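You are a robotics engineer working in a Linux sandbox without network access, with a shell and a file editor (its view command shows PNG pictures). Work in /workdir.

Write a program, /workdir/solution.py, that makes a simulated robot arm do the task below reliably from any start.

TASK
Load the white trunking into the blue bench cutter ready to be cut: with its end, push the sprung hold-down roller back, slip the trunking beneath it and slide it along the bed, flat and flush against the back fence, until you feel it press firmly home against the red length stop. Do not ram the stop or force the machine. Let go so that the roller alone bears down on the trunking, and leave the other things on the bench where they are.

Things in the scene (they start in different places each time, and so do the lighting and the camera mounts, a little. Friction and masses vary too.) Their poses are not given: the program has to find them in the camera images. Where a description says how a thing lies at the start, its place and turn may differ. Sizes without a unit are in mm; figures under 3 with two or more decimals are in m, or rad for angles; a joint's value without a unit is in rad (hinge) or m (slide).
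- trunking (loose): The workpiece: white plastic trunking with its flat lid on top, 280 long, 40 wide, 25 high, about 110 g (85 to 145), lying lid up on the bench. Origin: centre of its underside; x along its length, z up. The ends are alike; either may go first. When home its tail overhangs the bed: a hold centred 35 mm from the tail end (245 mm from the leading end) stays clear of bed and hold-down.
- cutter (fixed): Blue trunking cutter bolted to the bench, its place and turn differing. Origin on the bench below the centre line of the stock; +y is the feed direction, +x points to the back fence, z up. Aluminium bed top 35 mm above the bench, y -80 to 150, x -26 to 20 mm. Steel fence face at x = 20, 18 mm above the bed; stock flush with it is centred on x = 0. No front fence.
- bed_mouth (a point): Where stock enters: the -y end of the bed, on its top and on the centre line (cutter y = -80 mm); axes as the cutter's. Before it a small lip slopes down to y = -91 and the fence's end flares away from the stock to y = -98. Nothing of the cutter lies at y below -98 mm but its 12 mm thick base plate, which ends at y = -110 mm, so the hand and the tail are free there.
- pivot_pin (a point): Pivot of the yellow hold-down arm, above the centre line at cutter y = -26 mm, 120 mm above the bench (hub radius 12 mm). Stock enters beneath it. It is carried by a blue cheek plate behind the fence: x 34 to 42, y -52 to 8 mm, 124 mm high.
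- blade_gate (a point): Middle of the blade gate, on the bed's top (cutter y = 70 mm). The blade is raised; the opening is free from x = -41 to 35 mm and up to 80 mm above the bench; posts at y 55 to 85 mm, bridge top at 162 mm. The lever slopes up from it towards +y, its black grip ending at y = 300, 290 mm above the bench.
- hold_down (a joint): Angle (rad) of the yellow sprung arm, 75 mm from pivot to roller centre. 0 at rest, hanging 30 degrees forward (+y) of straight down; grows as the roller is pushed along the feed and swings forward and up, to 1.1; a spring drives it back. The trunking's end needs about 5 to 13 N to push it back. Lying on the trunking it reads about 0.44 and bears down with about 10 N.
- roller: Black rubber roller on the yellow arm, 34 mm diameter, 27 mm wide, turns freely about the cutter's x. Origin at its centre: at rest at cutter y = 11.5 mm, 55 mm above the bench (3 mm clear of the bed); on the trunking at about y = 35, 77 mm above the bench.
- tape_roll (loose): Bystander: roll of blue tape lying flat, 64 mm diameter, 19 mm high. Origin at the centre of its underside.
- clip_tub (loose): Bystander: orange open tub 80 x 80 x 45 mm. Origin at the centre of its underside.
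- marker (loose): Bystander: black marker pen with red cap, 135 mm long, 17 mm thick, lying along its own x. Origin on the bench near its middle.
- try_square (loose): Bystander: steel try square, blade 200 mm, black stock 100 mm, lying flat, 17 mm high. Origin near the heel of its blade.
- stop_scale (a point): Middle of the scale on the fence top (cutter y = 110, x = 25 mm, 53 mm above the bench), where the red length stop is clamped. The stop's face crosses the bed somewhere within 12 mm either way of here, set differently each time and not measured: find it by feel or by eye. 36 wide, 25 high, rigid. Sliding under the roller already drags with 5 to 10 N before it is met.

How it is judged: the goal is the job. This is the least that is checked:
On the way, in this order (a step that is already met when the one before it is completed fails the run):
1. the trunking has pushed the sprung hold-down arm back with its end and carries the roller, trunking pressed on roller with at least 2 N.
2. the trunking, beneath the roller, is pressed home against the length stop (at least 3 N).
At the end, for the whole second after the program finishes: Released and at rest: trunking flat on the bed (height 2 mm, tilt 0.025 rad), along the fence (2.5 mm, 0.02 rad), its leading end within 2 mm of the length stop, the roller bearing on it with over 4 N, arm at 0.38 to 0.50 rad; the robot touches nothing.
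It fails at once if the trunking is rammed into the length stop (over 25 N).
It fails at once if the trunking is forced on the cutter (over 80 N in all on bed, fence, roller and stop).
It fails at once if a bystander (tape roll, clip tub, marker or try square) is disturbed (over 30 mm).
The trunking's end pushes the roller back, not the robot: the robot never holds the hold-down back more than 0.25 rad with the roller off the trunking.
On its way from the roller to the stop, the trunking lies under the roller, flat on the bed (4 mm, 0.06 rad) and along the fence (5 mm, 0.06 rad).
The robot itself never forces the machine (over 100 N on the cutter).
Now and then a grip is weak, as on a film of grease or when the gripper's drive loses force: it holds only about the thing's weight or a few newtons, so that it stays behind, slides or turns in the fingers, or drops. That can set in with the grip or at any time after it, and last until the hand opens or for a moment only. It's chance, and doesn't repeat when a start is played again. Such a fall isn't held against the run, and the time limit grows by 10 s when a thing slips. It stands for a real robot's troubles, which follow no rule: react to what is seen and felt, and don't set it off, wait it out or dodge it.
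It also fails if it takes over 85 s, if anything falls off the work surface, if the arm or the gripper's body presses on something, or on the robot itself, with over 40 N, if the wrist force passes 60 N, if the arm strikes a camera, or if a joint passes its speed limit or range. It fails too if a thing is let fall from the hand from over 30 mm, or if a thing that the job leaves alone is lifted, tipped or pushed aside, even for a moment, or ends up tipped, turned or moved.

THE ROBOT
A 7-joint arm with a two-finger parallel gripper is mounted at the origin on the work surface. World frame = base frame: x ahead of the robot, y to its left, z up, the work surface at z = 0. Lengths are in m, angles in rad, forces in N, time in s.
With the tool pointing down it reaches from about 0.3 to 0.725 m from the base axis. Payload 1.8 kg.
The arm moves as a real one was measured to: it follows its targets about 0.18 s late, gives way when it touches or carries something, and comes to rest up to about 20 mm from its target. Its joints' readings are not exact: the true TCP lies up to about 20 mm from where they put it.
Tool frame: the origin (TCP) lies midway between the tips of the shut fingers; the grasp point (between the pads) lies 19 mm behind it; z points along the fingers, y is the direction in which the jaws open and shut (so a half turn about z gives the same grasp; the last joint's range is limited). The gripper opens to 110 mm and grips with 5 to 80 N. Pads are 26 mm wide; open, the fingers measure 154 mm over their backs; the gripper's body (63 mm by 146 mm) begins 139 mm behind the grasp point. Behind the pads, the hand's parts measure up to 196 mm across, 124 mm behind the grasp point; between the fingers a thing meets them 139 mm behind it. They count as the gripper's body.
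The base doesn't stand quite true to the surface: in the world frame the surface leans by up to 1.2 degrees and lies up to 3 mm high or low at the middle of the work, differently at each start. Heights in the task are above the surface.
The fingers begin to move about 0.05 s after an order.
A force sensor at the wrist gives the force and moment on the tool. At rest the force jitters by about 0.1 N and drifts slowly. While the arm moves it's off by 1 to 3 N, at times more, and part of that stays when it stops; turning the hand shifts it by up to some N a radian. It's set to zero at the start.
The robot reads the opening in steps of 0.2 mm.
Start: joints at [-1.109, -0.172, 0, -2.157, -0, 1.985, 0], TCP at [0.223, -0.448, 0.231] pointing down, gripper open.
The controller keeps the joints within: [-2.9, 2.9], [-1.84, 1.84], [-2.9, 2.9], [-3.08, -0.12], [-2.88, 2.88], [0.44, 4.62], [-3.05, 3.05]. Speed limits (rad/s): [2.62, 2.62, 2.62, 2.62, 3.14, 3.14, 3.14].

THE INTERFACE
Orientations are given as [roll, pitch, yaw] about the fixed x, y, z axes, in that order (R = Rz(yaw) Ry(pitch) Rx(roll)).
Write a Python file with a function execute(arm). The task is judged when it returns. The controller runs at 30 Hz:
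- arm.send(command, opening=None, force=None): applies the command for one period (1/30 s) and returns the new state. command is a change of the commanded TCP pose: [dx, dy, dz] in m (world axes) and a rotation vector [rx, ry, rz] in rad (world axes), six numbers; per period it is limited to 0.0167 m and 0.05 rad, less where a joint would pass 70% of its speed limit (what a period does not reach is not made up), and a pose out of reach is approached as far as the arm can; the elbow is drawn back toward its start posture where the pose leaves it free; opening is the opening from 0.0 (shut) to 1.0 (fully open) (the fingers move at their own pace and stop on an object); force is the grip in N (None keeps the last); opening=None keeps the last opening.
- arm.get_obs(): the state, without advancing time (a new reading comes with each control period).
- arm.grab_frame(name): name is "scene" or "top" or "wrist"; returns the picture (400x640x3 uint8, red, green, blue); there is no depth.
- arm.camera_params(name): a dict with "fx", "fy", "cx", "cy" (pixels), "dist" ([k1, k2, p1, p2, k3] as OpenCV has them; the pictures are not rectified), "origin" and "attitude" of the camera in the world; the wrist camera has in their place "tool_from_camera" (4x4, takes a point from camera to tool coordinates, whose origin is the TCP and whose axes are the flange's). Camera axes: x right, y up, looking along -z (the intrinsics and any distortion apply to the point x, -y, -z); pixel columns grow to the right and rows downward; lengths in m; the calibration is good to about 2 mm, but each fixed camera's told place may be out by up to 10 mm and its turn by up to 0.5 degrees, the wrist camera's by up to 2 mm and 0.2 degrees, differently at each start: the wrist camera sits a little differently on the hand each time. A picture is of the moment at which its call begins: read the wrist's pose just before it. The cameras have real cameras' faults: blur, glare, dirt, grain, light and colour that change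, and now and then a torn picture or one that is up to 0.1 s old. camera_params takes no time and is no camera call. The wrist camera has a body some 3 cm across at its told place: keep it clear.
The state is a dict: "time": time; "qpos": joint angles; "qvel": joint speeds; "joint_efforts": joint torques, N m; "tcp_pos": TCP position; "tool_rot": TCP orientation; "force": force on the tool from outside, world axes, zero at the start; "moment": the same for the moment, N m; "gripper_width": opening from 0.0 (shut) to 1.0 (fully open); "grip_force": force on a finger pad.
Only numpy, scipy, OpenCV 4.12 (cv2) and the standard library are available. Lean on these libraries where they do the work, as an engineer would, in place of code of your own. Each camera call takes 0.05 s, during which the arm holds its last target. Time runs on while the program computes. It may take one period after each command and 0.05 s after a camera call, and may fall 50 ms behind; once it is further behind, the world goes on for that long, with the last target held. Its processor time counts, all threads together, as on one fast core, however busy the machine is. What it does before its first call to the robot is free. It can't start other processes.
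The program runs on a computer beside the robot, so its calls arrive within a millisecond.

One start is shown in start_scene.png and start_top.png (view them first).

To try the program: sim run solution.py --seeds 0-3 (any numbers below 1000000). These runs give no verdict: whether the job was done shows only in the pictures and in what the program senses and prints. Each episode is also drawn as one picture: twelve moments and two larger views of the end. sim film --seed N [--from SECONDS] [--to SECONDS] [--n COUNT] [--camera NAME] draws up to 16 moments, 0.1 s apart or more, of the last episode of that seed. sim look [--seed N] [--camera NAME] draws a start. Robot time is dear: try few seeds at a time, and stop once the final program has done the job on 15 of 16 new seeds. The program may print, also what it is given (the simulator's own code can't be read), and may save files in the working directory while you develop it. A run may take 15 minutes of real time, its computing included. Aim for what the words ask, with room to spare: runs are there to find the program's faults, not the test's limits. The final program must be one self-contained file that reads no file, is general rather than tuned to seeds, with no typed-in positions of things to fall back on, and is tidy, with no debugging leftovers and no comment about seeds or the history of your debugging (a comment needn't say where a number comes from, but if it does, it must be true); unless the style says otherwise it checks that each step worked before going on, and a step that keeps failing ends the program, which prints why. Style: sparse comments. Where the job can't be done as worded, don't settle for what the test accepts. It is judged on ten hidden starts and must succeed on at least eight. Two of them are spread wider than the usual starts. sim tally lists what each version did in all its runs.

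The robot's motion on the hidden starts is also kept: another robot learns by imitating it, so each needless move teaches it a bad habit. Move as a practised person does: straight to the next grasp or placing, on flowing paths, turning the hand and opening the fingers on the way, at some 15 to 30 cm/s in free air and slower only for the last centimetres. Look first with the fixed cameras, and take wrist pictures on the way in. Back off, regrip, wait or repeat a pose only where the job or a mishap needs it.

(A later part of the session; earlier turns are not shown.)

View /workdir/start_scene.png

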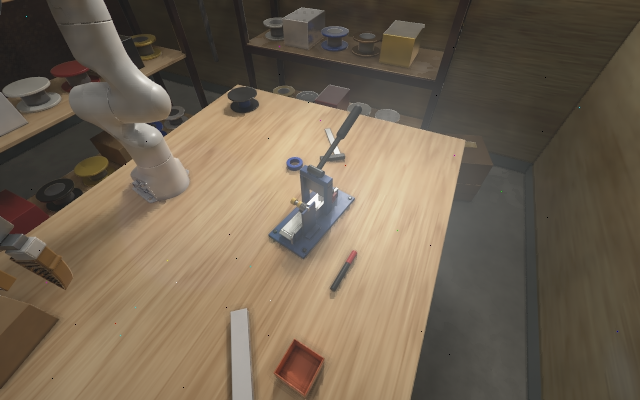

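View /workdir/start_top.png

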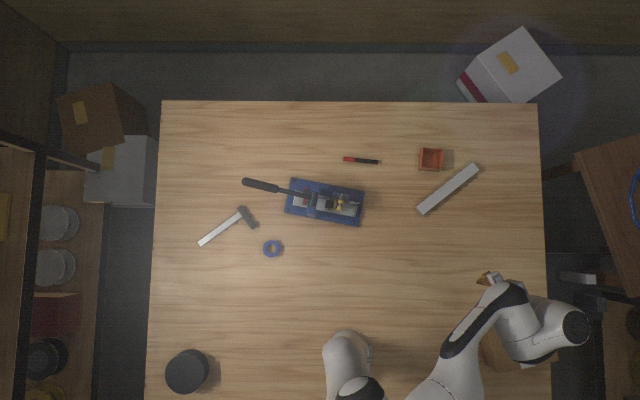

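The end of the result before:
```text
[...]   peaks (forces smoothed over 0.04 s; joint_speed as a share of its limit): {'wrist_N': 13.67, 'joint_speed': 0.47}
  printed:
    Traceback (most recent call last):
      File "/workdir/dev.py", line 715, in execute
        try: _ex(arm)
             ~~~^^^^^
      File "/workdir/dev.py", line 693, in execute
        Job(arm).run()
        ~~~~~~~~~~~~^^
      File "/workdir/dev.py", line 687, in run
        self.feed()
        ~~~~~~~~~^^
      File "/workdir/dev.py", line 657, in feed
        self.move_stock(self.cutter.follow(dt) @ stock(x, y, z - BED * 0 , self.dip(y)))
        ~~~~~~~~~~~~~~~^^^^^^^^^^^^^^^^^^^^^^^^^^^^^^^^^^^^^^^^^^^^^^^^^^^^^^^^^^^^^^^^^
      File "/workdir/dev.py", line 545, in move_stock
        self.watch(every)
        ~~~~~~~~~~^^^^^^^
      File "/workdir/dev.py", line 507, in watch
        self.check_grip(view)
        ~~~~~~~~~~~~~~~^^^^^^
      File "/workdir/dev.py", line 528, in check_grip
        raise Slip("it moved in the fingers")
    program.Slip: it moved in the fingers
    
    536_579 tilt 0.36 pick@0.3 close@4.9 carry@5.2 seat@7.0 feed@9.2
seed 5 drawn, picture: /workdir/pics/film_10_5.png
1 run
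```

```bash
cd /workdir; python3 an.py 536_579 l 0 20 3; python3 an.py 536_579 v 0 20 4
```

View /workdir/pics/a.png

```text
t ph | lead xyz, rot(pitch,roll,yaw) | err goal | trim | F | M
 0.32 pick     97.9 -330.8    0.0     0   -0 -401 |    -0   -0    0   -0   -0   -0 |    0   0  -0   0   0   0 |    0.0  -0.1   0.1 |  -0.00  0.00  0.01 w110.0 g0 x0.0 z0.0
 0.47 pick    100.6 -352.1   -6.6   -10    1 -377 |    -7    0    2    8    5  -58 |    0   0  -0  -0  -0   3 |   -0.2  -0.1   0.0 |  -0.00 -0.00 -0.01 w75.1 g0 x0.0 z0.0
 0.57 pick    100.6 -352.1   -6.6   -10    1 -377 |   -11    2    4   14   10  -84 |    1  -0  -0  -1  -1   6 |   -0.4  -0.1  -0.1 |   0.01  0.06 -0.00 w67.0 g0 x0.0 z0.0
 0.72 pick    100.7 -351.1   -6.9   -10    0 -376 |   -12    2    5   14   13  -78 |    2  -0  -1  -2  -2   8 |   -0.1  -0.5   0.1 |  -0.01  0.03  0.00 w66.1 g0 x0.0 z0.0
 0.82 pick    100.7 -351.1   -6.9   -10    0 -376 |   -18    3    8   20   22 -142 |    2  -0  -1  -3  -2   9 |   -0.4   0.3  -0.0 |   0.09  0.11 -0.01 w66.1 g0 x0.0 z0.0
 0.92 pick    100.7 -351.1   -6.9   -10    0 -376 |   -20    1    9   17   25 -149 |    2  -1  -1  -3  -3  10 |   -0.5   0.2   0.1 |   0.03  0.07  0.01 w66.1 g0 x0.0 z0.0
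 1.07 pick     89.8 -338.5   10.2    -4   -7 -393 |   -22    1    9   16   31 -168 |    2  -1  -1  -3  -3   9 |   -0.6  -0.1   0.3 |   0.08 -0.00  0.01 w66.1 g0 x0.0 z0.0
 1.17 pick     89.8 -338.5   10.2    -4   -7 -393 |   -26    2   10   17   39 -197 |    2  -0  -1  -3  -4   9 |   -1.0  -0.1   0.7 |   0.07  0.21  0.01 w66.1 g0 x0.0 z0.0
 1.27 pick     89.8 -338.5   10.2    -4   -7 -393 |   -26    2   11   15   37 -194 |    2  -0  -1  -3  -4   9 |   -1.4   0.2   0.1 |   0.07  0.21  0.03 w66.1 g0 x0.0 z0.0
 1.42 pick     92.7 -340.2   11.1     2   -6 -392 |   -28    4   10   14   41 -214 |    2  -1  -1  -3  -4   8 |   -0.2  -1.1  -0.4 |   0.07  0.24  0.03 w66.1 g0 x0.0 z0.0
 1.52 pick     92.7 -340.2   11.1     2   -6 -392 |   -31    6   10   12   46 -231 |    2  -1  -1  -3  -4   8 |   -0.7  -1.0  -0.0 |   0.06  0.36  0.02 w66.1 g0 x0.0 z0.0
 1.67 pick     93.5 -341.3   12.1    12   -4 -392 |   -25    9    7    8   32 -159 |    2  -1  -1  -3  -4   7 |   -0.1   0.2  -0.6 |   0.04  0.37  0.07 w66.1 g0 x0.0 z0.0
 1.77 pick     93.5 -341.3   12.1    12   -4 -392 |   -35   11   11    3   49 -237 |    2  -1  -1  -3  -4   7 |   -1.1  -1.3   0.3 |  -0.05  0.52  0.05 w66.1 g0 x0.0 z0.0
 1.87 pick     93.5 -341.3   12.1    12   -4 -392 |   -37   11   13   -2   49 -238 |    2  -1  -1  -3  -4   7 |   -1.6  -0.5  -0.1 |  -0.08  0.57  0.05 w66.1 g0 x0.0 z0.0
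 2.02 pick     92.9 -341.4   10.0    28   -2 -392 |   -32    9   14  -17   38 -218 |    3  -1  -1  -3  -4   6 |   -0.1  -1.5   0.7 |  -0.22  0.48  0.09 w66.1 g0 x0.0 z0.0
 2.12 pick     92.9 -341.4   10.0    28   -2 -392 |   -32    6   14  -30   37 -232 |    3  -1  -1  -3  -4   6 |   -1.0  -1.8  -0.3 |  -0.37  0.66  0.06 w66.1 g0 x0.0 z0.0
 2.22 pick     92.9 -341.4   10.0    28   -2 -392 |   -30    7   13  -35   35 -211 |    3  -1  -1  -2  -4   6 |   -1.0  -1.1  -0.4 |  -0.34  0.65  0.09 w66.1 g0 x0.0 z0.0
 2.37 pick     92.3 -341.0    8.3    24    0 -393 |   -26    6   13  -36   30 -195 |    3  -2  -1  -2  -4   5 |   -0.8  -2.4  -0.4 |  -0.53  0.55  0.09 w66.1 g0 x0.0 z0.0
 2.47 pick     92.3 -341.0    8.3    24    0 -393 |   -26    6   13  -36   29 -184 |    3  -2  -1  -2  -4   5 |   -1.8  -2.4  -0.3 |  -0.57  0.67  0.10 w66.1 g0 x0.0 z0.0
 2.62 pick     90.1 -343.3   10.6    20    3 -393 |   -16    8   10  -22   14 -116 |    3  -2  -1  -1  -4   4 |   -0.2  -1.9  -0.2 |  -0.69  0.53  0.12 w66.1 g0 x0.0 z0.0
 2.72 pick     90.1 -343.3   10.6    20    3 -393 |   -14    8   12  -20   10 -144 |    3  -2  -1  -1  -4   4 |   -0.5  -2.4  -0.6 |  -0.87  0.51  0.03 w66.1 g0 x0.0 z0.0
 2.82 pick     90.1 -343.3   10.6    20    3 -393 |   -12    9   12  -15    7 -115 |    3  -2  -1  -1  -4   3 |    0.1  -2.7  -0.0 |  -0.84  0.50  0.10 w66.1 g0 x0.0 z0.0
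 2.97 pick     92.0 -340.3    3.4     5    1 -396 |    -7    5   13   -0    2  -78 |    2  -3  -0  -1  -3   3 |    1.0  -3.1  -0.4 |  -0.93  0.40  0.08 w66.1 g0 x0.0 z0.0
 3.07 pick     92.0 -340.3    3.4     5    1 -396 |    -4    1   13    4   -2  -58 |    2  -3  -0  -2  -3   3 |   -0.3  -3.1  -0.6 |  -0.98  0.43  0.09 w66.1 g0 x0.0 z0.0
 3.17 pick     92.0 -340.3    3.4     5    1 -396 |    -0   -0   11    5   -6  -35 |    2  -3   0  -2  -2   3 |    0.2  -3.4  -0.4 |  -1.02  0.40  0.07 w66.1 g0 x0.0 z0.0
 3.32 pick     92.9 -340.5    2.8    -5   -1 -403 |     1    1    9   20   -3  -15 |    1  -3   1  -4  -1   4 |   -0.3  -3.0  -0.5 |  -1.02  0.41  0.10 w66.1 g0 x0.0 z0.0
 3.42 pick     92.9 -340.5    2.8    -5   -1 -403 |    -0    2   10   26    1  -10 |    1  -4   2  -7  -1   5 |   -0.9  -2.6  -1.1 |  -0.98  0.45  0.11 w66.1 g0 x0.0 z0.0
 3.57 pick     92.7 -340.0    2.3    -6   -4 -404 |    -0    1   11   25    4   -8 |    1  -4   2 -14  -2   8 |   -0.2  -2.8  -0.5 |  -0.99  0.40  0.10 w66.1 g0 x0.0 z0.0
 3.67 pick     92.7 -340.0    2.3    -6   -4 -404 |     1   -1   17   23    4   -7 |    1  -4   2 -19  -3   9 |   -0.3  -2.4  -0.4 |  -0.92  0.39  0.12 w66.1 g0 x0.0 z0.0
 3.77 pick     92.7 -340.0    2.3    -6   -4 -404 |     2   -2   17   15    0   -6 |    1  -4   1 -22  -3  11 |    0.0  -3.2  -0.3 |  -0.98  0.40  0.10 w66.1 g0 x0.0 z0.0
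 3.92 pick     93.1 -339.5    0.0    -8   -6 -403 |     2   -2   15   11   -0   -4 |    0  -4  -0 -24  -2  12 |   -0.2  -2.7  -1.4 |  -0.97  0.41  0.12 w66.1 g0 x0.0 z0.0
 4.02 pick     93.1 -339.5    0.0    -8   -6 -403 |     2   -1   14    9   -0   -3 |   -0  -4  -1 -26  -2  12 |    0.2  -2.4  -0.4 |  -0.93  0.42  0.08 w66.1 g0 x0.0 z0.0
 4.12 pick     93.1 -339.5    0.0    -8   -6 -403 |     1   -1   12    7   -1   -2 |   -1  -4  -1 -27  -2  13 |   -0.5  -2.4  -0.6 |  -0.95  0.43  0.07 w66.1 g0 x0.0 z0.0
 4.27 pick     92.8 -337.9    3.9    -4   -7 -402 |     1   -1    7    3    1   -1 |   -1  -4  -1 -28  -2  13 |   -0.3  -2.3  -0.9 |  -0.94  0.41  0.09 w66.1 g0 x0.0 z0.0
 4.37 pick     92.8 -337.9    3.9    -4   -7 -402 |     0   -0    6    2    2   -0 |   -1  -4  -1 -29  -2  13 |    0.1  -2.5  -0.5 |  -0.92  0.42  0.10 w66.1 g0 x0.0 z0.0
 4.52 pick     92.8 -337.8    9.4    -1   -8 -402 |    -0   -0    4    1    2    1 |   -1  -4  -1 -30  -2  13 |   -0.4  -2.5  -0.5 |  -0.92  0.43  0.11 w66.1 g0 x0.0 z0.0
 4.62 pick     92.8 -337.8    9.4    -1   -8 -402 |    -0   -0    3   -1    3    1 |   -1  -4  -1 -30  -2  13 |   -0.1  -2.5  -0.7 |  -0.93  0.40  0.10 w66.1 g0 x0.0 z0.0
 4.72 pick     92.8 -337.8    9.4    -1   -8 -402 |    -0    0    2   -2    3    2 |   -1  -4  -1 -30  -3  12 |   -0.2  -2.6  -0.6 |  -0.95  0.40  0.09 w66.1 g0 x0.0 z0.0
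 4.87 pick     93.0 -337.5   11.4     1   -9 -402 |    -0   -0    2   -3    4    2 |   -1  -4  -1 -30  -4  12 |   -0.3  -2.6  -0.6 |  -0.92  0.41  0.11 w66.1 g0 x0.0 z0.0
 4.97 close    93.0 -337.5   11.4     1   -9 -402 |    -0   -0    1   -4    4    2 |   -1  -4  -2 -29  -4  11 |   -0.3  -2.6  -0.6 |  -0.93  0.40  0.09 w64.4 g0 x0.0 z0.0
 5.07 close    93.0 -337.5   11.4     1   -9 -402 |    -0   -1    1   -4    4    2 |   -1  -4  -2 -29  -4  11 |   -0.3  -2.3  -0.2 |  -0.81  0.38  0.07 w36.9 g60 x0.0 z0.0
 5.17 close    93.0 -337.5   11.4     1   -9 -402 |    -0   -0    1   -4    4    2 |   -1  -4  -2 -29  -4  11 |   -0.2  -2.3  -0.2 |  -0.80  0.40  0.05 w36.9 g60 x0.0 z0.0
 5.32 carry    92.6 -337.2   11.8     2   -7 -401 |    -0   -0   -1   -3    3    1 |   -0  -4  -2 -28  -5  11 |   -0.2  -2.4  -0.1 |  -0.82  0.39  0.06 w36.9 g60 x0.0 z0.0
 5.47 carry    92.8 -337.2   12.2     3   -8 -402 |    -0   -0   -7   -2    3    0 |   -0  -4  -2 -27  -6  10 |   -0.2  -2.4  -0.1 |  -0.80  0.39  0.06 w36.9 g60 x0.0 z0.0
 5.57 carry    92.8 -337.3   12.3     3   -8 -402 |    -0   -1  -20   -2    3   -2 |   -0  -4  -1 -26  -7  10 |    0.2  -2.5  -1.8 |  -0.96  0.37  0.02 w36.9 g60 x0.0 z0.0
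 5.72 carry    94.2 -339.0   16.2    -0  -13 -403 |     1  -16  -31   -6   -2  -26 |   -0  -3   3 -24  -7  11 |   -0.4  -2.3  -2.4 |  -1.22  0.56  0.11 w36.9 g60 x0.0 z0.0
 5.87 carry    96.5 -337.3   27.6   -11  -24 -392 |     6  -39  -32  -19  -12  -56 |   -1  -1   6 -21  -6  13 |   -0.6  -3.5  -1.7 |  -1.24  0.54  0.09 w36.9 g60 x0.0 z0.0
 6.02 carry    94.2 -318.4   46.5   -12  -29 -359 |    11  -43  -20  -20  -19  -59 |   -2   1   6 -19  -4  14 |   -0.4  -3.9  -2.3 |  -1.35  0.56  0.08 w36.9 g60 x0.0 z0.0
 6.12 carry    90.3 -297.0   59.4    -8  -28 -331 |    14  -59  -12  -15  -21  -90 |   -3   1   7 -19  -3  15 |    0.0  -3.2  -2.2 |  -1.36  0.44  0.05 w36.9 g60 x0.0 z0.0
 6.27 carry    77.5 -254.4   71.7    -2  -22 -270 |    15  -58   -1   -7  -18  -92 |   -3   2   6 -18  -2  15 |    0.0  -1.4  -2.0 |  -1.20  0.29  0.05 w36.9 g60 x0.0 z0.0
 6.42 carry    57.6 -207.3   77.5     9   -7 -201 |    12  -50    1    6   -5  -84 |   -4   2   6 -18  -2  15 |    0.6  -1.4  -2.3 |  -1.12  0.27  0.12 w36.9 g60 x0.0 z0.0
 6.57 carry    38.2 -164.3   79.4    16    4 -135 |     9  -31    1   15    6  -56 |   -4   2   6 -19  -2  14 |    0.6  -3.1  -2.4 |  -1.34  0.19  0.11 w36.9 g60 x0.0 z0.0
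 6.67 carry    28.0 -139.4   79.6    18    9  -99 |     8  -34    1   18    9  -65 |   -4   1   6 -20  -3  14 |    1.3  -2.1  -1.6 |  -1.42  0.07  0.09 w36.9 g60 x0.0 z0.0
 6.82 carry    13.6 -105.6   73.0    17   23  -53 |     5  -18   -4   19   19  -45 |   -5   1   6 -20  -3  13 |    0.3  -1.5  -2.6 |  -1.22  0.03  0.12 w36.9 g60 x0.0 z0.0
 6.97 seat      1.9  -86.6   72.9    13   29   -8 |     4   -1   -1   13   25  -10 |   -5  -1   6 -22  -5  12 |    0.6  -1.3  -2.6 |  -1.18 -0.04  0.12 w36.9 g60 x-4.1 z71.9
 7.12 seat     -4.9  -81.1   72.6     6   26    9 |     2    3    2    5   22    7 |   -5  -3   6 -24  -9   8 |   -0.8  -1.3   0.4 |  -1.29 -0.04  0.14 w36.9 g60 x-4.1 z71.4
 7.22 seat     -7.3  -82.5   71.4     1   23   11 |    -0   -2    3    1   21   10 |   -5  -5   5 -24 -13   5 |    0.2  -0.3   0.2 |  -1.26 -0.00  0.14 w36.9 g60 x-4.1 z69.3
 7.37 seat     -9.0  -85.9   66.9    -5   17    9 |    -3  -12    3   -6   17    8 |   -5  -4   5 -22 -17   1 |    0.3  -0.1  -0.1 |  -1.36  0.02  0.13 w36.9 g60 x-4.1 z65.8
 7.52 seat     -8.0  -83.6   63.1    -5   11    3 |    -3  -13    1   -6   11    3 |   -4  -2   5 -19 -21  -0 |   -0.2   0.5  -0.2 |  -1.32 -0.01  0.09 w36.9 g60 x-4.1 z63.9
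 7.67 seat     -7.6  -77.3   60.7    -2    7    1 |    -3   -7   -2   -3    8    1 |   -3  -1   6 -18 -24  -1 |   -0.3   0.6  -0.3 |  -1.31  0.04  0.13 w36.9 g60 x-4.1 z63.9
 7.77 seat     -7.3  -73.6   60.6    -1    6    2 |    -3  -12    2   -1    6    2 |   -2  -0   6 -17 -25  -1 |    0.1  -0.3   0.4 |  -1.36  0.08  0.14 w36.9 g60 x-4.1 z59.0
 7.92 seat     -5.7  -66.9   59.4    -0    1    3 |    -1  -15    6   -0    1    3 |   -1   1   7 -17 -26  -2 |    0.2   0.1  -0.0 |  -1.34  0.05  0.12 w36.9 g60 x-4.1 z53.9
 8.07 seat     -5.3  -56.7   55.4     1   -5    6 |     0  -15    7    1   -5    6 |   -1   1   7 -17 -25  -3 |    0.3   0.2  -0.0 |  -1.28  0.03  0.10 w36.9 g60 x-4.1 z48.7
 8.22 seat     -7.0  -45.1   50.0     3   -8   12 |     0   -9    4    2   -7   13 |   -2   1   7 -17 -24  -5 |   -0.0  -0.1  -0.7 |  -1.33 -0.01  0.12 w36.9 g60 x-4.1 z45.5
 8.32 seat     -8.5  -38.1   46.7     3   -8   16 |    -0  -10    5    3   -8   17 |   -2   1   7 -18 -23  -8 |    0.0  -0.5   0.5 |  -1.33  0.05  0.13 w36.9 g60 x-4.1 z41.4
 8.47 seat     -9.9  -30.0   42.1     6   -9   19 |    -1   -2   -0    5   -9   20 |   -2  -0   7 -19 -21 -13 |    0.2  -0.1   0.7 |  -1.14  0.04  0.09 w36.9 g60 x-4.1 z41.4
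 8.62 seat    -10.0  -27.7   41.6     6   -9   19 |    -1    1   -1    5   -8   19 |   -1  -2   8 -20 -18 -21 |   -0.2   0.1   1.0 |  -1.03  0.10  0.20 w36.9 g60 x-4.1 z41.4
 8.77 seat     -8.0  -29.5   42.1     1   -7   12 |    -1   -1    1    1   -8   12 |   -1  -2   8 -21 -15 -26 |   -0.1  -0.2   0.9 |  -1.10  0.10  0.15 w36.9 g60 x-4.1 z41.4
 8.87 seat     -7.0  -30.8   42.2    -1   -6    8 |    -1   -5    3   -1   -7    8 |   -1  -2   8 -20 -13 -29 |   -0.1  -0.5   1.0 |  -1.11  0.09  0.15 w36.9 g60 x-4.1 z39.9
 9.02 seat     -5.8  -30.4   41.7    -2   -3    3 |    -1   -9    5   -2   -4    3 |   -0  -0   7 -20 -12 -30 |   -0.5  -0.9   0.9 |  -1.22  0.08  0.12 w36.9 g60 x-4.1 z37.6
 9.17 feed     -4.6  -25.8   40.8     0   -0   -1 |    -1   -6    4   -0   -0   -1 |   -0   1   6 -19 -11 -30 |   -0.3  -0.8   1.9 |  -1.16  0.01  0.12 w36.9 g60 x-3.6 z37.0
 9.32 feed     -3.8  -20.6   39.7     1    2   -2 |    -1   -3    2    1    1   -1 |   -0   1   5 -20 -11 -30 |   -0.2  -1.0   2.0 |  -1.05  0.06  0.15 w36.9 g60 x-3.1 z37.0
 9.42 feed     -3.2  -18.2   39.4     2    2   -1 |    -1   -6    2    2    2   -1 |    0   1   5 -20 -11 -30 |   -0.4  -1.2   2.0 |  -1.07  0.09  0.19 w36.9 g60 x-2.4 z37.1
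 9.57 feed     -2.0  -14.0   38.9     3    1   -1 |    -0   -7    1    3    1   -1 |   -0   1   4 -21 -12 -30 |   -0.2  -1.5   2.3 |  -1.02  0.08  0.17 w36.9 g60 x-1.8 z37.3
 9.72 feed     -1.1  -10.2   38.2     2   -0   -1 |    -0   -8    0    2    0   -1 |   -1   1   4 -21 -12 -29 |    0.2  -1.2   2.5 |  -0.98  0.04  0.14 w36.9 g60 x-1.1 z37.5
 9.87 feed      0.4   -4.3   38.0     0   -0   -3 |     0   -7    0    0   -1   -2 |   -1   1   4 -22 -12 -29 |   -1.3  -6.1   2.3 |  -2.77  0.52  0.47 w36.9 g60 x-0.6 z37.7
 9.97 feed      0.7   -4.5   36.9    -5   -3   -2 |     0  -12    0   -5   -3   -2 |   -1   2   4 -21 -11 -28 |   -0.6  -4.5   2.5 |  -1.76  0.20  0.33 w36.9 g60 x-0.0 z38.1
10.12 feed      0.7   -4.2   35.9   -10   -7   -3 |    -0  -18    0  -10   -6   -2 |   -2   5   3 -18  -9 -28 |   -0.6  -6.2   2.8 |  -2.30  0.32  0.36 w36.9 g60 x0.5 z38.4
10.27 feed      0.8   -2.8   35.1   -15   -9   -3 |    -1  -22    0  -15   -9   -3 |   -2  10   3 -13  -6 -27 |   -1.1  -8.4   2.7 |  -2.85  0.40  0.47 w36.9 g60 x1.0 z38.8
10.42 feed      1.0    2.2   34.4   -19   -8   -2 |    -1  -22    0  -18   -7   -1 |   -2  15   3  -7  -3 -27 |   -1.2  -9.4   3.1 |  -3.27  0.44  0.49 w36.9 g60 x1.3 z39.1
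10.52 feed      1.2    6.9   34.0   -21   -7    0 |    -0  -24   -0  -20   -7    0 |   -2  18   2  -3  -2 -27 |   -1.7 -10.8   3.6 |  -3.57  0.48  0.56 w36.9 g60 x1.7 z39.6
10.67 feed      1.4   13.0   34.1   -23   -6    1 |    -0  -25    0  -23   -6    2 |   -2  22   2   4   0 -27 |   -1.3 -11.7   5.2 |  -3.78  0.54  0.67 w36.9 g60 x2.0 z40.0
10.82 feed      1.4   21.7   36.7   -21   -6    3 |    -0  -24    2  -20   -6    3 |   -2  26   1  10   2 -28 |   -0.7 -10.1   2.6 |  -3.75  0.46  0.59 w36.9 g60 x2.3 z40.0
10.97 feed      1.3   36.1   38.8   -14   -4    3 |    -0  -15    2  -12   -4    3 |   -2  28   1  13   3 -29 |   -2.1 -10.5   9.4 |  -3.23  0.60  0.70 w36.9 g60 x2.6 z40.0
11.07 feed      1.5   46.6   40.9    -7   -3    4 |    -0  -12    3   -6   -3    4 |   -3  28   1  14   3 -29 |   -1.0  -7.8   4.7 |  -3.02  0.36  0.62 w36.9 g60 x2.8 z40.0
11.22 feed      1.0   58.2   41.5    -6   -1    5 |    -1   -8    3   -5   -1    5 |   -3  27  -0  15   4 -31 |   -1.8  -9.1   6.3 |  -3.14  0.45  0.65 w36.9 g60 x3.0 z40.0
11.37 feed      0.9   64.6   41.5    -6   -4    4 |    -1   -9    3   -5   -3    4 |   -3  27  -1  15   4 -32 |   -2.3  -9.3   7.0 |  -3.15  0.48  0.70 w36.9 g60 x3.0 z40.0
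11.52 feed      1.0   69.4   41.7    -6   -4    3 |    -1   -9    3   -4   -3    3 |   -2  26  -2  16   5 -33 |   -2.7 -10.3   8.4 |  -3.29  0.65  0.81 w36.9 g60 x3.0 z40.0
11.62 feed      1.1   72.7   42.0    -5   -3    3 |    -1  -12    3   -5   -3    3 |   -2  27  -3  16   5 -34 |   -2.9 -10.7   9.3 |  -3.38  0.77  0.88 w36.9 g60 x3.0 z40.0
 0.15  | C   533.4   49.9   35.0    0   -0 -115 m 1.0 1.0 1.0 1.0 T  -207.0  232.7  228.4  3137   829 m 1.0 1.0 1.0 1.0
 0.32  T  -185.1  250.8  231.8  3119   816 m 1.0 1.0 1.0 1.0 | C   530.2   33.2   23.4    8    0 -121 m 0.2 0.8 0.0 0.0
 0.63  T  -183.6  248.5  231.9  3119   840 m 1.0 1.0 1.0 1.0 | C   523.3   35.7   20.8   -2  -12  -85 m 0.9 1.0 0.0 0.0
 0.95  T  -179.5  227.9  226.2 -3127   923 m 1.0 1.0 1.0 1.0 | C   538.9   35.5   17.1   -4    7  -98 m 1.0 1.0 0.0 1.0
 1.27  T  -168.8  198.2  214.6 -3080   992 m 1.0 1.0 1.0 1.0 | C   536.8   37.3   15.9   -5    5  -97 m 1.0 1.0 0.0 1.0
 1.58  T  -150.8  167.0  197.1   113   983 m 1.0 1.0 0.9 1.0 | C   535.6   37.9   15.7   -6    5  -97 m 1.0 1.0 0.0 1.0
 1.90  T  -136.4  130.2  180.3   181   860 m 1.0 1.0 1.0 1.0 | C   535.3   38.0   13.3  -19    6  -97 m 1.0 1.0 0.0 1.0
 2.22  T  -127.6   84.8  158.6   227   634 m 1.0 1.0 1.0 1.0 | C   531.9   37.8   12.7  -21    6  -97 m 1.0 0.0 0.0 1.0
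 2.53  T  -113.9   48.5  131.6   288   368 m 1.0 1.0 1.0 0.0 | C   535.3   38.0   13.3  -19    6  -97 m 0.0 0.0 0.0 0.0
 2.85  T  -109.2   18.0  113.1   354   146 m 1.0 1.0 1.0 1.0 | C   535.3   38.0   13.3  -19    6  -97 m 0.0 0.0 0.0 0.0
 3.17  T  -109.6   -1.2   86.7   378    27 m 1.0 1.0 1.0 1.0 | C   535.3   38.0   13.3  -19    6  -97 m 0.0 0.0 0.0 0.0
 3.48  T  -107.5    0.2   68.3   385     7 m 1.0 1.0 1.0 1.0 | C   535.3   38.0   13.3  -19    6  -97 m 0.0 0.0 0.0 0.0
 3.80  T  -109.7   -3.3   56.5   375     6 m 1.0 1.0 1.0 1.0 | C   535.3   38.0   13.3  -19    6  -97 m 0.0 0.0 0.0 0.0
 4.12  T  -108.9   -2.4   32.9   362     3 m 1.0 0.0 1.0 1.0 | C   535.3   38.0   13.3  -19    6  -97 m 0.0 0.0 0.0 0.0
 4.43  T  -107.5   -0.3   14.7   357    -0 m 1.0 0.0 1.0 1.0 | C   535.3   38.0   13.3  -19    6  -97 m 0.0 0.0 0.0 0.0
 4.75  T  -107.6    0.4    9.0   355    -2 m 1.0 0.0 1.0 1.0 | C   535.3   38.0   13.3  -19    6  -97 m 0.0 0.0 0.0 0.0
 5.20  T  -108.2   -0.2    8.2   351    -4 m 1.0 0.0 1.0 1.0 | C   535.3   38.0   13.3  -19    6  -97 m 0.0 0.0 0.0 0.0
 5.38  T  -108.1   -0.2    8.0   349    -5 m 1.0 0.0 1.0 1.0 | C   535.3   38.0   13.3  -19    6  -97 m 0.0 0.0 0.0 0.0
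 5.57  T  -108.3   -0.2    7.8   349    -5 m 1.0 0.0 1.0 1.0 | C   535.3   38.0   13.3  -19    6  -97 m 0.0 0.0 0.0 0.0
 5.75  T  -108.1   -0.2    7.8   362    -4 m 1.0 0.0 1.0 1.0 | C   535.3   38.0   13.3  -19    6  -97 m 0.0 0.0 0.0 0.0
 5.93  T  -108.4   -0.2    7.9   368    -3 m 1.0 0.0 1.0 1.0 | C   535.3   38.0   13.3  -19    6  -97 m 0.0 0.0 0.0 0.0
 6.12  T  -108.3   -0.2    8.1   371    -2 m 1.0 0.0 1.0 1.0 | C   535.3   38.0   13.3  -19    6  -97 m 0.0 0.0 0.0 0.0
 6.30  T  -108.4   -0.2    8.2   374    -2 m 1.0 0.0 1.0 1.0 | C   535.3   38.0   13.3  -19    6  -97 m 0.0 0.0 0.0 0.0
 6.48  T  -108.3   -0.2    8.3   373    -2 m 1.0 0.0 1.0 0.8 | C   535.3   38.0   13.3  -19    6  -97 m 0.0 0.0 0.0 0.0
 6.67  T  -108.3   -0.2    8.9   352    -4 m 1.0 0.0 1.0 0.8 | C   535.2   36.1   21.4  -15   -5  -91 m 1.0 1.0 0.0 1.0
 6.85  T  -108.2   -0.2    9.1   360    -4 m 1.0 0.0 1.0 0.8 | C   536.3   36.6   23.2  -16  -13  -98 m 1.0 1.0 0.0 1.0
 7.03  T  -108.2   -0.2    9.3   364    -4 m 1.0 0.0 1.0 1.0 | C   537.1   35.7   24.3  -17  -15 -100 m 1.0 1.0 0.0 1.0
 7.22  T  -108.2   -0.3    9.4   364    -4 m 1.0 0.0 1.0 1.0 | C   537.1   35.9   24.3  -20  -13 -100 m 1.0 1.0 0.0 1.0
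 7.40  T  -108.1   -0.3    9.5   365    -4 m 1.0 0.0 1.0 1.0 | C   537.0   36.1   24.4  -20  -13 -100 m 1.0 1.0 0.0 1.0
 7.58  T  -108.1   -0.3    9.6   362    -5 m 1.0 0.0 1.0 1.0 | C   537.0   36.1   24.4  -21  -12 -101 m 1.0 1.0 0.0 1.0
 7.77  T  -108.2   -0.3    9.7   359    -5 m 1.0 0.0 1.0 1.0 | C   537.1   36.4   24.7  -20  -13 -100 m 1.0 1.0 0.0 1.0
 7.95  T  -108.1   -0.3    9.7   359    -5 m 1.0 0.0 1.0 1.0 | C   537.4   36.6   25.1  -20  -12 -100 m 1.0 1.0 0.0 1.0
 8.13  T  -108.1   -0.3    9.7   358    -5 m 1.0 0.0 1.0 1.0 | C   537.6   36.5   25.5  -21  -11  -99 m 1.0 1.0 0.0 1.0
 8.32  T  -108.1   -0.3    9.7   354    -6 m 1.0 0.0 1.0 1.0 | C   537.8   37.0   26.2  -23  -11  -98 m 1.0 1.0 0.0 1.0
 8.50  T  -108.2   -0.3    9.6   345    -6 m 1.0 0.0 1.0 1.0 | C   537.9   37.4   26.5  -23  -10  -97 m 1.0 1.0 0.0 1.0
 8.68  T  -108.2   -0.3    9.6   340    -5 m 1.0 0.0 1.0 1.0 | C   537.9   37.6   26.6  -23  -11  -97 m 1.0 1.0 0.0 1.0
 8.87  T  -108.2   -0.3    9.7   338    -6 m 1.0 0.0 1.0 1.0 | C   538.0   37.5   26.7  -23  -12  -97 m 1.0 1.0 0.0 1.0
 9.05  T  -108.3   -0.3    9.8   332    -6 m 1.0 0.0 1.0 1.0 | C   537.9   37.7   26.8  -23  -12  -97 m 1.0 1.0 0.0 1.0
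 9.23  T  -108.3   -0.3    9.8   326    -6 m 1.0 0.0 1.0 1.0 | C   538.0   37.8   26.9  -23  -13  -96 m 1.0 1.0 0.0 1.0
 9.42  T  -108.4   -0.3    9.7   321    -5 m 1.0 0.0 1.0 1.0 | C   538.1   37.8   26.9  -24  -13  -96 m 1.0 1.0 0.0 1.0
 9.60  T  -108.4   -0.3    9.6   315    -5 m 1.0 0.0 1.0 1.0 | C   538.8   38.9   27.2  -23  -12  -96 m 1.0 1.0 0.0 1.0
 9.78  T  -108.5   -0.3    9.5   314    -5 m 1.0 0.0 1.0 1.0 | C   538.5   38.4   27.4  -23  -13  -95 m 1.0 1.0 0.0 1.0
 9.97  T  -108.5   -0.4    9.3   309    -4 m 1.0 0.0 1.0 1.0 | C   538.5   38.3   27.6  -23  -13  -95 m 1.0 1.0 0.0 1.0
10.15  T  -108.6   -0.3    9.2   304    -4 m 1.0 0.0 1.0 1.0 | C   538.6   38.4   27.8  -23  -12  -95 m 1.0 1.0 0.0 1.0
10.33  T  -108.5   -0.4    9.2   302    -3 m 1.0 0.0 1.0 1.0 | C   538.7   38.5   28.1  -22  -12  -95 m 1.0 1.0 0.0 1.0
10.52  T  -108.5   -0.4    9.1   298    -3 m 1.0 0.0 1.0 1.0 | C   539.0   39.4   28.6  -22  -12  -94 m 1.0 1.0 0.0 1.0
10.70  T  -108.5   -0.3    9.1   294    -3 m 1.0 0.0 1.0 1.0 | C   539.4   40.0   29.3  -20  -13  -93 m 1.0 1.0 0.0 1.0
10.88  T  -108.5   -0.3    9.3   291    -4 m 1.0 0.0 1.0 1.0 | C   539.7   39.4   29.4  -19  -12  -93 m 1.0 1.0 0.0 1.0
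11.07  T  -108.5   -0.4    9.6   292    -5 m 1.0 0.0 1.0 1.0 | C   540.2   38.9   29.8  -16  -12  -93 m 1.0 1.0 0.0 1.0
11.25  T  -108.5   -0.4    9.7   289    -6 m 1.0 0.0 1.0 1.0 | C   540.6   38.8   30.3  -14  -10  -94 m 0.9 1.0 0.0 1.0
11.43  T  -108.6   -0.4    9.8   285    -7 m 1.0 0.0 1.0 1.0 | C   540.8   39.1   30.6  -12  -10  -93 m 0.9 1.0 0.0 1.0
11.62  T  -108.6   -0.4    9.8   282    -8 m 1.0 0.0 1.0 1.0
```

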